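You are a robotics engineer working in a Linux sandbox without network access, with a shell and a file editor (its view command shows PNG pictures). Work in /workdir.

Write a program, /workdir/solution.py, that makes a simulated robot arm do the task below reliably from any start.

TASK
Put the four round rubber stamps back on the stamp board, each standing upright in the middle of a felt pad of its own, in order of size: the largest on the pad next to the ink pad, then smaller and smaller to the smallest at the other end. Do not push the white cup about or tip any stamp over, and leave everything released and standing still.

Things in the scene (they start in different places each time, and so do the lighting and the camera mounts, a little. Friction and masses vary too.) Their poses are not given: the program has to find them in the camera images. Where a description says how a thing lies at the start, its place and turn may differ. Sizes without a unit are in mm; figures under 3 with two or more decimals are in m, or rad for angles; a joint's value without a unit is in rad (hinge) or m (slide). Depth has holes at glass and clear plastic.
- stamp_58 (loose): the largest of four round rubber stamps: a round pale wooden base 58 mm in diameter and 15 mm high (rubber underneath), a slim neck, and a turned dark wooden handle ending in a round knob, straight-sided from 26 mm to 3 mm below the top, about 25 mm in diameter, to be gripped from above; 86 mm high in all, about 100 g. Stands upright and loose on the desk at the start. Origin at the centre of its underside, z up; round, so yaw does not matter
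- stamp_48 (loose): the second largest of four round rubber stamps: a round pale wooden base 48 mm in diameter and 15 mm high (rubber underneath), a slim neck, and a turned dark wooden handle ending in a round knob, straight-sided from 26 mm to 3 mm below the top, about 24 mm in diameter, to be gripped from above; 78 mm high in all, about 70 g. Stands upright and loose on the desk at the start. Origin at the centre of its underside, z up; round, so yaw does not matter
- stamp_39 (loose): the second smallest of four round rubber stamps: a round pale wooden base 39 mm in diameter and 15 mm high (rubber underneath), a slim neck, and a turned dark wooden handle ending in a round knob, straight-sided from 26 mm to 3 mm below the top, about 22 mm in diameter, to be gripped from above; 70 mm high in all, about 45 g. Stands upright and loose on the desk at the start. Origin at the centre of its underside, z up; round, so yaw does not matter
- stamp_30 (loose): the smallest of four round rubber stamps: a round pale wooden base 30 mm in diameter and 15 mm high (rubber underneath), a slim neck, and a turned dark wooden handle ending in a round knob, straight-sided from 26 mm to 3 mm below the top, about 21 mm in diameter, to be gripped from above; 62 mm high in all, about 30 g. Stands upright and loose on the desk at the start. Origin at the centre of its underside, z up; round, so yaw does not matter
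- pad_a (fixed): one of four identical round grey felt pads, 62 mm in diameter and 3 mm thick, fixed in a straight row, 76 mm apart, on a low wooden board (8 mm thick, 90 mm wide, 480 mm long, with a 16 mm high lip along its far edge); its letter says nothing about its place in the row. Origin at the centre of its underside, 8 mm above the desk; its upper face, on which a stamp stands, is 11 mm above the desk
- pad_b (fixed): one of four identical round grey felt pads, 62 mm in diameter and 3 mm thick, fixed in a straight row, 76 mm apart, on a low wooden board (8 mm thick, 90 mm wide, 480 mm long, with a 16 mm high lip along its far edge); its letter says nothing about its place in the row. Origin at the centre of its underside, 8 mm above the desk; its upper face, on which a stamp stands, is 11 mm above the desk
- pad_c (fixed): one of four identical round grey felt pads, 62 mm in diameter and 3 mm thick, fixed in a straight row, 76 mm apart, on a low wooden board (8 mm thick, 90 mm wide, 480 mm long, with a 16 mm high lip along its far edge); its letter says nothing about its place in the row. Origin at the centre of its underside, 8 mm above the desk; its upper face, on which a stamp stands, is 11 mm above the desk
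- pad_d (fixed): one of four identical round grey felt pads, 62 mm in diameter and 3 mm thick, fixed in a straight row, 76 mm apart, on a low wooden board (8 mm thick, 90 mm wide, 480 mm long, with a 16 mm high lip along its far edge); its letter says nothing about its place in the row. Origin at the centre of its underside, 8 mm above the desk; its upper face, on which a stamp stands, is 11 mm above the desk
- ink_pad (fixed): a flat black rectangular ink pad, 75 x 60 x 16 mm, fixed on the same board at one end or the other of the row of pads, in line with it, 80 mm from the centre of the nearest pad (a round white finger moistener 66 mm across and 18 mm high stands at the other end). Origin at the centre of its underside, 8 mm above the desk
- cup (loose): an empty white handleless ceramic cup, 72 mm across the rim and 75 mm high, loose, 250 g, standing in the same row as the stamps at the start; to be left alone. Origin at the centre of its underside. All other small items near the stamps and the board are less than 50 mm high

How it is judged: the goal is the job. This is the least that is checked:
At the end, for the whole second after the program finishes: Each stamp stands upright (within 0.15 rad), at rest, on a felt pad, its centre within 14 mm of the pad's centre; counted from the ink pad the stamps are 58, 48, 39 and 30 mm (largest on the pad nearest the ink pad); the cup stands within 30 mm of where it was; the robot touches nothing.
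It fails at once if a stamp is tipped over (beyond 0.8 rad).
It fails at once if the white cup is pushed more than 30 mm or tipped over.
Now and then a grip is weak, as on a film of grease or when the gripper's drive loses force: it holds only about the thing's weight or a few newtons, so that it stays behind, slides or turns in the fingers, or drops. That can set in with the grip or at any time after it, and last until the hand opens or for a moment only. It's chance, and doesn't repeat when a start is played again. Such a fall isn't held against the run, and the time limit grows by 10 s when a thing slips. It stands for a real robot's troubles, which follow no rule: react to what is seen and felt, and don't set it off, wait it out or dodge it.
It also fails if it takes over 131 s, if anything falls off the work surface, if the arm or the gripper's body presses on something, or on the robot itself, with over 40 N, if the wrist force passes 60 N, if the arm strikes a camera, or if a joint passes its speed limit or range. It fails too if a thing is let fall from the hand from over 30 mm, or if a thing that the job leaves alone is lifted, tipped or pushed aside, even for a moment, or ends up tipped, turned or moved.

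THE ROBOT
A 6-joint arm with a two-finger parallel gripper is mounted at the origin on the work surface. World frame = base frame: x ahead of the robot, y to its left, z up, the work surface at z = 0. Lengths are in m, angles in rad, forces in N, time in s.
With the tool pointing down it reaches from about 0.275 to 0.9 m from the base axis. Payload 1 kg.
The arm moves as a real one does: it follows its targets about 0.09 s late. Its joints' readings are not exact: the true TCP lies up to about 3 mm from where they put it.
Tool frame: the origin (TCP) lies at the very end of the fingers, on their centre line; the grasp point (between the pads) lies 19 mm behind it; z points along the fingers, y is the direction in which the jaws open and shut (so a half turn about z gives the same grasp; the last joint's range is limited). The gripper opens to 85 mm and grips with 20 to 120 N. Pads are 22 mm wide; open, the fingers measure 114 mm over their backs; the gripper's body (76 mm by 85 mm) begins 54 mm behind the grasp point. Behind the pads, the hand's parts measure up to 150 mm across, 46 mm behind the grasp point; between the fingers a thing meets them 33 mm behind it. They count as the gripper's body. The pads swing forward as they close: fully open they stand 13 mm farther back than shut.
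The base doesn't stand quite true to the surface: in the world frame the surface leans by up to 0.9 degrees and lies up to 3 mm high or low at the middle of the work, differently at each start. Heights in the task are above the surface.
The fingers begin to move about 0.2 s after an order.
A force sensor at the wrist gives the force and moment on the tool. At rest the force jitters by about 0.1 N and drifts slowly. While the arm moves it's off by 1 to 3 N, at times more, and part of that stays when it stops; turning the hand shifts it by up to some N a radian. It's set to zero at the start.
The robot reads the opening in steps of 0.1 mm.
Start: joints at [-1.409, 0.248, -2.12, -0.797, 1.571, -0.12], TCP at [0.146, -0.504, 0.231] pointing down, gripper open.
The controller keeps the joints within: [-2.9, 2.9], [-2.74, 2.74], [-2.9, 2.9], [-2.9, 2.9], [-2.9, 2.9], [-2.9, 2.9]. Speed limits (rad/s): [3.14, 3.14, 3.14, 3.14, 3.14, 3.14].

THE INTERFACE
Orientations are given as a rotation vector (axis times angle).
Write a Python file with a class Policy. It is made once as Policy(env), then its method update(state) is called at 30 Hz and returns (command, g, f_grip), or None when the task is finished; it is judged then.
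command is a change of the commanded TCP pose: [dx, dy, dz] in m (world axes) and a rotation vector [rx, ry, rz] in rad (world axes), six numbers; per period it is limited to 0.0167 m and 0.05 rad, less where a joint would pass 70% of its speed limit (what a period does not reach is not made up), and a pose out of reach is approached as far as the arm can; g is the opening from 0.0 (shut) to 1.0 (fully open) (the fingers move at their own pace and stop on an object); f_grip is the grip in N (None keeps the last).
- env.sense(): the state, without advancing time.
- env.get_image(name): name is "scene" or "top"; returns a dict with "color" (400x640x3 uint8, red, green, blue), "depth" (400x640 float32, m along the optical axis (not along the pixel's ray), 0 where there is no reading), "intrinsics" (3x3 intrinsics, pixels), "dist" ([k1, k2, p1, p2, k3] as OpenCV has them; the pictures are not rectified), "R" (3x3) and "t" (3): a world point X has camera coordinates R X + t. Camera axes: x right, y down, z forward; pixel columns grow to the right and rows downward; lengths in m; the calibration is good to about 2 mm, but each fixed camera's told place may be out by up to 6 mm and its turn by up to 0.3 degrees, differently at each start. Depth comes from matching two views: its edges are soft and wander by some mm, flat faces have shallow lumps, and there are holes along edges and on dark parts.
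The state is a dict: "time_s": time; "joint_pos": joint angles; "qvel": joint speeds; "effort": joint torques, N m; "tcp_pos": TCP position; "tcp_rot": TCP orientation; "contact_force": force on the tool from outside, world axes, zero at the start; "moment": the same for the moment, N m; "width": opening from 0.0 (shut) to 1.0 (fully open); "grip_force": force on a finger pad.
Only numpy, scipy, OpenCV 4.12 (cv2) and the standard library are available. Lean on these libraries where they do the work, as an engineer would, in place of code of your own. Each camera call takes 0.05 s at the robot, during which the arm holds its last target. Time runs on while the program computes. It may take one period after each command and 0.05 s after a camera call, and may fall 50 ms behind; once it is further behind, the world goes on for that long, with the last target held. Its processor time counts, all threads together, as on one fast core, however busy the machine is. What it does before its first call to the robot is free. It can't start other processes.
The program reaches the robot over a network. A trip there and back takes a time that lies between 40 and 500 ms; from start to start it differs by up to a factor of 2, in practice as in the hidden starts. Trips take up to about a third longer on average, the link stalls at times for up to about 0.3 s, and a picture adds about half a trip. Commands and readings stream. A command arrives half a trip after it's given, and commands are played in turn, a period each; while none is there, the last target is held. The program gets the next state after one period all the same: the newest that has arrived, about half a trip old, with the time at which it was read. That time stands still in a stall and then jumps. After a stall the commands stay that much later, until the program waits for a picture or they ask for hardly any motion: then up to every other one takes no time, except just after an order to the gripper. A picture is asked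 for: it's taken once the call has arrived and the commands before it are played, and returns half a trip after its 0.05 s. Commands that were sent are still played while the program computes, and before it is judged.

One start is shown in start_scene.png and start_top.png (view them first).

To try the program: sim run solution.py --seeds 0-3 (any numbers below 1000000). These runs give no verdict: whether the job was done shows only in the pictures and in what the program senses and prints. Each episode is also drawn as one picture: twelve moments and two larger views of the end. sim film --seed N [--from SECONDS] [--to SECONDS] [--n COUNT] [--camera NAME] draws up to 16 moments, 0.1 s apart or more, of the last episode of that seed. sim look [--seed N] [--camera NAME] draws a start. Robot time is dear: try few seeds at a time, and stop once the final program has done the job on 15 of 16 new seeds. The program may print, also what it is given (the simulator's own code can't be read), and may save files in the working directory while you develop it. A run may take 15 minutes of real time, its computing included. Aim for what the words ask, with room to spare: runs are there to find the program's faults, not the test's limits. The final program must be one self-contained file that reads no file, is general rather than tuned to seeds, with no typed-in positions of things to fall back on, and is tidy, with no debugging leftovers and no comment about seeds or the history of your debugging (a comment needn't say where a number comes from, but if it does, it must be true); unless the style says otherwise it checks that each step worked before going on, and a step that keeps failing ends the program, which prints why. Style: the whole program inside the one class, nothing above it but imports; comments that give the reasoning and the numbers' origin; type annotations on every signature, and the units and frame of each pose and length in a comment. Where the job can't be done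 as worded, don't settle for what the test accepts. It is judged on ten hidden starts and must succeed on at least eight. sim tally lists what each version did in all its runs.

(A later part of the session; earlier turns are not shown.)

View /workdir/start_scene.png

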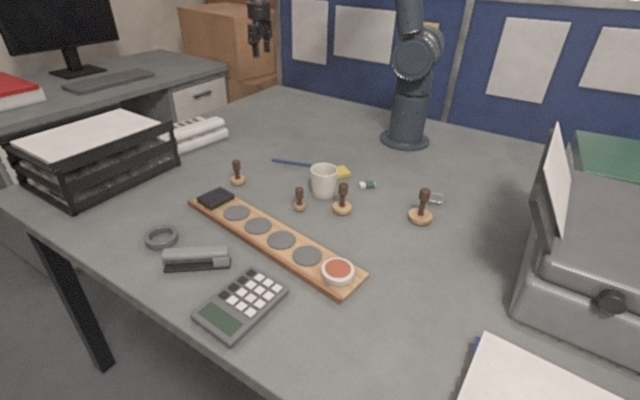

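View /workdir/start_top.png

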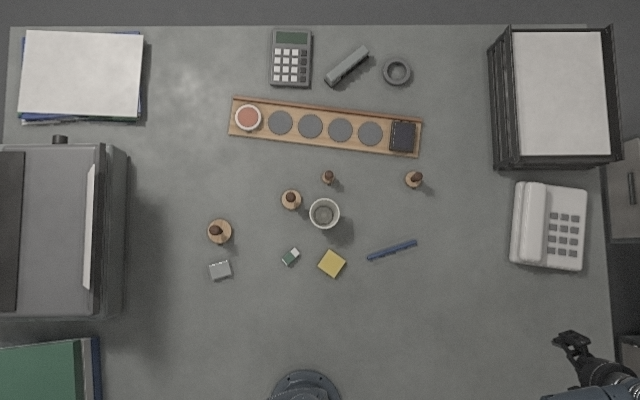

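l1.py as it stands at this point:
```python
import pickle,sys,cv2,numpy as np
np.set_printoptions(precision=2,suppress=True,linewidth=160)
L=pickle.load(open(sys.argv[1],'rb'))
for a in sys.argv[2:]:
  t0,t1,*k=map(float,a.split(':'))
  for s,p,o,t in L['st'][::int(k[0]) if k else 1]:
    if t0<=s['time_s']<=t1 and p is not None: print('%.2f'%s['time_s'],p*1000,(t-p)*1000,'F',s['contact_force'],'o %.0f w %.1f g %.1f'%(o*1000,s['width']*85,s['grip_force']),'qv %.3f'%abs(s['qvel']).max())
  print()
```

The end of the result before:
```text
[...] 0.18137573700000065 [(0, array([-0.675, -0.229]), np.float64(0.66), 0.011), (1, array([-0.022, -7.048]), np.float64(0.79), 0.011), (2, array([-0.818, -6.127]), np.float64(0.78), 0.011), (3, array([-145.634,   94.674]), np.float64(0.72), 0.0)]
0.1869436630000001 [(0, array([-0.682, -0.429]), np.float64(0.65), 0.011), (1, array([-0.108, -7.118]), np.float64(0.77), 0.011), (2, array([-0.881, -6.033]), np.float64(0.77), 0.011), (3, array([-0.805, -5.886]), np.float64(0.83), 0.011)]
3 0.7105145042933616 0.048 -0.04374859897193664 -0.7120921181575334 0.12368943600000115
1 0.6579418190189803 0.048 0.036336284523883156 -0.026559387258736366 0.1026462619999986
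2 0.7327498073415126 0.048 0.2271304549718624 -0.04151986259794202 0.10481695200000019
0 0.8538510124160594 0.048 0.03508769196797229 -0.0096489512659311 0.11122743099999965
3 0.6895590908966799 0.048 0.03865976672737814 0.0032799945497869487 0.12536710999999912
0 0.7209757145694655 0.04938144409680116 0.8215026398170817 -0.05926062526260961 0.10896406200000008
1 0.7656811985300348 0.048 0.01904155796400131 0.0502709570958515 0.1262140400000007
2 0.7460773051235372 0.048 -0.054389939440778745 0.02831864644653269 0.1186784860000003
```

```bash
cd /workdir; cat solution.py tail.py > dbg.py; time sim run dbg.py --seeds 1-4
```

```text
seed 1: ran (7.44 s, 0.33 s of it while the program computed)
  peaks (forces smoothed over 0.04 s; joint_speed as a share of its limit): {'wrist_N': 3.83, 'joint_speed': 0.35}
  printed:
          {0: '0.85/0', 1: '0.65/0', 2: '0.73/0', 3: '0.71/0'} []
      6.1 s: giving up: the arm does not come to rest at its target (6 mm away)
    /workdir/logs/15804_3545.pkl
seed 2: ran (7.57 s, 0.47 s of it while the program computed)
  peaks (forces smoothed over 0.04 s; joint_speed as a share of its limit): {'wrist_N': 1.79, 'joint_speed': 0.42}
  printed:
          {0: '0.85/0', 1: '0.57/0', 2: '0.57/0', 3: '0.67/0'} []
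      6.2 s: giving up: the arm does not come to rest at its target (6 mm away)
    /workdir/logs/15806_3544.pkl
seed 3: ran (7.32 s, 0.38 s of it while the program computed)
  peaks (forces smoothed over 0.04 s; joint_speed as a share of its limit): {'wrist_N': 1.76, 'joint_speed': 0.44}
  printed:
          {0: '0.73/0', 1: '0.80/0', 2: '0.66/0', 3: '0.71/0'} []
      6.0 s: giving up: the arm does not come to rest at its target (9 mm away)
    /workdir/logs/15807_3549.pkl
seed 4: ran (7.21 s, 0.43 s of it while the program computed)
  peaks (forces smoothed over 0.04 s; joint_speed as a share of its limit): {'wrist_N': 4.29, 'joint_speed': 0.42}
  printed:
          {0: '0.48/0', 1: '0.57/0', 2: '0.64/0', 3: '0.57/0'} []
      5.8 s: giving up: the arm does not come to rest at its target (9 mm away)
    /workdir/logs/15807_3547.pkl
seed 1 drawn, picture: /workdir/pics/film_7_1.png
seed 2 drawn, picture: /workdir/pics/film_7_2.png
seed 3 drawn, picture: /workdir/pics/film_7_3.png
seed 4 drawn, picture: /workdir/pics/film_7_4.png
4 run

real	0m24.856s
user	0m0.055s
sys	0m0.022s
```

```bash
cd /workdir; for f in logs/15804_3545.pkl logs/15807_3549.pkl; do python3 l1.py $f 0:6:5; python3 -c "
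import pickle,numpy as np
np.set_printoptions(precision=4,suppress=True)
L=pickle.load(open('$f','rb'))
for c,s,i in L['img']: print(s['time_s'],s['tcp_pos'],s['joint_pos'])
for s in L['st'][:3]+L['st'][-1:]: print(s[0]['time_s'],s[0]['tcp_pos'],s[0]['joint_pos'])"; done
```

```text
0.00 [0. 0. 0.] [ 142.4  -499.33  225.52] F [0. 0. 0.] o 0 w 85.0 g 0.0 qv 0.001
0.95 [ 151.02 -496.81  224.56] [-8.62 -2.52  0.97] F [ 0.02 -0.1  -0.03] o 0 w 85.0 g 0.0 qv 0.001
1.12 [ 195.62 -481.85  219.49] [-45.8  -18.51   8.48] F [-2.25 -1.26  0.06] o 0 w 75.1 g 0.0 qv 0.328
1.28 [ 252.03 -456.14  212.83] [-59.19 -30.98  12.59] F [0.01 0.27 0.49] o 0 w 51.4 g 0.0 qv 0.689
1.45 [ 305.01 -423.72  206.16] [-55.64 -37.89  12.43] F [ 1.79  0.89 -0.56] o 0 w 25.4 g 0.0 qv 0.815
1.62 [ 353.9 -385.4  199.5] [-58.33 -47.88  12.16] F [-2.83  0.97 -2.09] o 0 w 0.6 g 0.0 qv 0.656
1.78 [ 397.71 -341.36  192.86] [-55.5  -59.    13.94] F [-1.26  0.46  0.6 ] o 0 w 0.0 g 0.0 qv 0.942
1.96 [ 436.19 -292.6   186.23] [-46.2  -63.04  13.68] F [ 0.32  0.23 -0.27] o 0 w 0.0 g 0.0 qv 1.036
2.12 [ 468.48 -239.53  179.62] [-38.63 -68.55  13.7 ] F [-0.52  1.83  0.28] o 0 w 0.0 g 0.0 qv 1.086
2.28 [ 494.42 -183.1   173.01] [-32.1  -75.72  14.01] F [1.74 0.52 1.55] o 0 w 0.0 g 0.0 qv 1.108
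2.44 [ 513.45 -123.96  166.42] [-24.08 -81.67  14.34] F [-0.65 -0.89  0.37] o 0 w 0.0 g 0.0 qv 1.092
2.62 [525.47 -63.02 159.84] [-13.68 -81.24  13.84] F [1.02 0.62 2.23] o 0 w 0.0 g 0.0 qv 1.038
2.78 [530.17  -3.07 153.49] [ -4.29 -80.45  13.43] F [0.25 0.47 2.49] o 0 w 0.0 g 0.0 qv 0.944
2.95 [530.03  28.   150.21] [  1.01 -49.58   9.01] F [-1.58  0.31  0.35] o 0 w 0.0 g 0.0 qv 0.760
3.12 [530.  30. 150.] [ 1.19 -8.28  3.98] F [-0.17  1.45  0.31] o 0 w 0.0 g 0.0 qv 0.239
3.29 [530.  30. 150.] [ 1.23 -4.6   4.6 ] F [ 0.11  0.37 -0.01] o 0 w 0.0 g 0.0 qv 0.016
3.46 [530.  30. 150.] [ 1.21 -4.59  4.69] F [-0.2   0.3   0.26] o 0 w 0.0 g 0.0 qv 0.009
3.62 [530.  30. 150.] [ 1.1  -4.54  4.32] F [-0.02  0.48  0.06] o 0 w 0.0 g 0.0 qv 0.005
3.78 [530.  30. 150.] [ 1.06 -4.64  4.16] F [-0.08  0.5   0.13] o 0 w 0.0 g 0.0 qv 0.001
3.95 [530.  30. 150.] [ 1.04 -4.64  4.1 ] F [-0.08  0.41  0.04] o 0 w 0.0 g 0.0 qv 0.001
4.12 [530.  30. 150.] [ 1.04 -4.62  4.09] F [-0.1   0.54  0.19] o 0 w 0.0 g 0.0 qv 0.002
4.29 [530.  30. 150.] [ 1.04 -4.63  4.09] F [-0.11  0.54  0.07] o 0 w 0.0 g 0.0 qv 0.001
4.45 [530.  30. 150.] [ 1.04 -4.63  4.09] F [-0.17  0.48  0.1 ] o 0 w 0.0 g 0.0 qv 0.001
4.62 [530.  30. 150.] [ 1.04 -4.63  4.09] F [-0.1   0.49  0.07] o 0 w 0.0 g 0.0 qv 0.002
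4.79 [530.  30. 150.] [ 0.9  -4.62  4.03] F [-0.26  0.51  0.21] o 0 w 0.0 g 0.0 qv 0.005
4.95 [530.  30. 150.] [ 0.81 -4.6   3.97] F [-0.1   0.43  0.15] o 0 w 0.0 g 0.0 qv 0.001
5.12 [530.  30. 150.] [ 0.78 -4.44  3.97] F [-0.05  0.49  0.23] o 0 w 0.0 g 0.0 qv 0.001
5.28 [530.  30. 150.] [ 0.78 -4.41  3.97] F [-0.16  0.56  0.1 ] o 0 w 0.0 g 0.0 qv 0.001
5.45 [530.  30. 150.] [ 0.78 -4.41  3.97] F [-0.15  0.48  0.14] o 0 w 0.0 g 0.0 qv 0.001
5.62 [530.  30. 150.] [ 0.78 -4.41  3.97] F [-0.07  0.54  0.18] o 0 w 0.0 g 0.0 qv 0.001
5.78 [530.  30. 150.] [ 0.78 -4.41  3.97] F [-0.06  0.51  0.14] o 0 w 0.0 g 0.0 qv 0.001
5.96 [530.  30. 150.] [ 0.78 -4.41  3.97] F [-0.08  0.53  0.21] o 0 w 0.0 g 0.0 qv 0.001

0.1 [ 0.1452 -0.4999  0.2274] [-1.4092  0.2476 -2.1267 -0.7908  1.5707 -0.1201]
0.225 [ 0.1452 -0.4998  0.2274] [-1.4092  0.2476 -2.1267 -0.7908  1.5707 -0.1201]
0.3833 [ 0.1452 -0.4998  0.2274] [-1.4092  0.2476 -2.1267 -0.7908  1.5707 -0.1201]
0.5083 [ 0.1452 -0.4998  0.2274] [-1.4092  0.2476 -2.1267 -0.7908  1.5707 -0.1201]
0.0 [ 0.1452 -0.4998  0.2273] [-1.4092  0.2476 -2.1267 -0.7908  1.5707 -0.1201]
0.8167 [ 0.1452 -0.4998  0.2274] [-1.4092  0.2476 -2.1267 -0.7908  1.5707 -0.1201]
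0.85 [ 0.1452 -0.4998  0.2274] [-1.4092  0.2476 -2.1267 -0.7908  1.5707 -0.1201]
6.0833 [0.5327 0.0252 0.1522] [-0.0981  0.989  -2.4758 -2.5919  1.6343 -0.0738]
0.00 [0. 0. 0.] [ 148.95 -498.93  232.62] F [0. 0. 0.] o 0 w 85.0 g 0.0 qv 0.021
1.02 [ 157.39 -496.06  231.43] [-8.48 -2.79  1.06] F [-0.11  0.01 -0.31] o 0 w 85.0 g 0.0 qv 0.002
1.18 [ 201.04 -479.25  225.35] [-45.94 -20.52   8.96] F [-1.23 -1.41 -0.28] o 0 w 77.3 g 0.0 qv 0.343
1.36 [ 255.95 -451.22  217.32] [-57.61 -33.4   14.32] F [-0.76 -1.78  1.87] o 0 w 52.6 g 0.0 qv 0.810
1.52 [ 307.25 -416.84  209.26] [-54.03 -40.    14.47] F [-0.95 -1.68 -0.63] o 0 w 26.8 g 0.0 qv 0.942
1.69 [ 354.11 -376.61  201.19] [-49.27 -46.53  14.69] F [1.97 0.62 1.35] o 0 w 1.2 g 0.0 qv 1.051
1.86 [ 395.76 -331.01  193.11] [-44.55 -52.96  14.59] F [ 0.73 -0.87 -0.36] o 0 w 0.0 g 0.0 qv 1.040
2.02 [ 431.66 -280.77  185.  ] [-39.46 -60.54  15.43] F [-1.4   0.25  0.8 ] o 0 w 0.0 g 0.0 qv 1.255
2.19 [ 461.31 -226.61  176.89] [-32.15 -65.29  15.41] F [-0.3   0.22 -1.23] o 0 w 0.0 g 0.0 qv 1.337
2.36 [ 484.26 -169.29  168.76] [-24.33 -69.21  15.32] F [ 0.48  0.94 -0.53] o 0 w 0.0 g 0.0 qv 1.369
2.52 [ 500.18 -109.63  160.61] [-16.03 -71.8   15.13] F [-1.24 -0.58  0.17] o 0 w 0.0 g 0.0 qv 1.323
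2.69 [508.45 -53.11 153.06] [ -7.21 -68.57  14.28] F [ 1.34 -0.1  -1.6 ] o 0 w 0.0 g 0.0 qv 1.211
2.86 [509.96 -30.63 150.08] [ -1.12 -32.34   8.08] F [ 0.51  0.54 -0.59] o 0 w 0.0 g 0.0 qv 0.804
3.02 [510. -30. 150.] [ 0.68 -5.59  4.26] F [-0.27  0.57 -0.69] o 0 w 0.0 g 0.0 qv 0.142
3.19 [510. -30. 150.] [ 0.97 -5.06  5.82] F [-0.24 -0.03 -0.69] o 0 w 0.0 g 0.0 qv 0.005
3.36 [510. -30. 150.] [ 1.05 -5.12  6.26] F [-0.2 -0.3 -0.4] o 0 w 0.0 g 0.0 qv 0.008
3.52 [510. -30. 150.] [ 1.07 -5.16  6.37] F [-0.19 -0.24 -0.44] o 0 w 0.0 g 0.0 qv 0.002
3.68 [510. -30. 150.] [ 1.08 -5.19  6.42] F [-0.04 -0.15 -0.3 ] o 0 w 0.0 g 0.0 qv 0.002
3.86 [510. -30. 150.] [ 1.14 -5.21  6.65] F [-0.39  0.06 -0.38] o 0 w 0.0 g 0.0 qv 0.006
4.03 [510. -30. 150.] [ 1.02 -5.17  6.84] F [-0.19 -0.17 -0.39] o 0 w 0.0 g 0.0 qv 0.004
4.19 [510. -30. 150.] [ 0.9  -5.14  6.88] F [-0.21  0.04 -0.42] o 0 w 0.0 g 0.0 qv 0.002
4.36 [510. -30. 150.] [ 0.86 -4.93  6.88] F [-0.22 -0.17 -0.36] o 0 w 0.0 g 0.0 qv 0.001
4.52 [510. -30. 150.] [ 0.84 -4.87  6.88] F [-0.36 -0.04 -0.49] o 0 w 0.0 g 0.0 qv 0.001
4.70 [510. -30. 150.] [ 0.83 -4.86  6.89] F [-0.24  0.03 -0.27] o 0 w 0.0 g 0.0 qv 0.009
4.86 [510. -30. 150.] [ 0.85 -4.87  7.02] F [-0.29  0.02 -0.32] o 0 w 0.0 g 0.0 qv 0.002
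5.03 [510. -30. 150.] [ 0.86 -4.86  7.02] F [-0.27 -0.04 -0.38] o 0 w 0.0 g 0.0 qv 0.001
5.19 [510. -30. 150.] [ 0.85 -4.86  7.02] F [-0.25 -0.03 -0.29] o 0 w 0.0 g 0.0 qv 0.001
5.36 [510. -30. 150.] [ 0.85 -4.86  7.02] F [-0.3  -0.05 -0.35] o 0 w 0.0 g 0.0 qv 0.001
5.53 [510. -30. 150.] [ 0.85 -4.86  7.02] F [-0.2  -0.06 -0.37] o 0 w 0.0 g 0.0 qv 0.001
5.69 [510. -30. 150.] [ 0.85 -4.86  7.02] F [-0.36 -0.03 -0.44] o 0 w 0.0 g 0.0 qv 0.000
5.85 [510. -30. 150.] [ 0.85 -4.86  7.02] F [-0.25  0.06 -0.45] o 0 w 0.0 g 0.0 qv 0.001

0.1083 [ 0.1453 -0.4996  0.2247] [-1.4089  0.2532 -2.1265 -0.7912  1.5709 -0.1201]
0.3 [ 0.1453 -0.4995  0.2246] [-1.409   0.2532 -2.1266 -0.7911  1.5709 -0.1201]
0.4917 [ 0.1453 -0.4993  0.2243] [-1.409   0.2534 -2.1269 -0.7908  1.5709 -0.1201]
0.625 [ 0.1453 -0.4994  0.2244] [-1.409   0.2533 -2.1267 -0.791   1.5709 -0.1201]
0.0 [ 0.1453 -0.4994  0.2244] [-1.409   0.2533 -2.1268 -0.7909  1.5709 -0.1201]
0.9 [ 0.1453 -0.4994  0.2244] [-1.409   0.2534 -2.1268 -0.7909  1.5709 -0.1201]
0.925 [ 0.1453 -0.4994  0.2244] [-1.409   0.2533 -2.1268 -0.7909  1.5709 -0.1201]
5.9583 [ 0.5084 -0.0352  0.1555] [-0.2745  1.048  -2.5472 -2.7402  1.7527 -0.2046]
```

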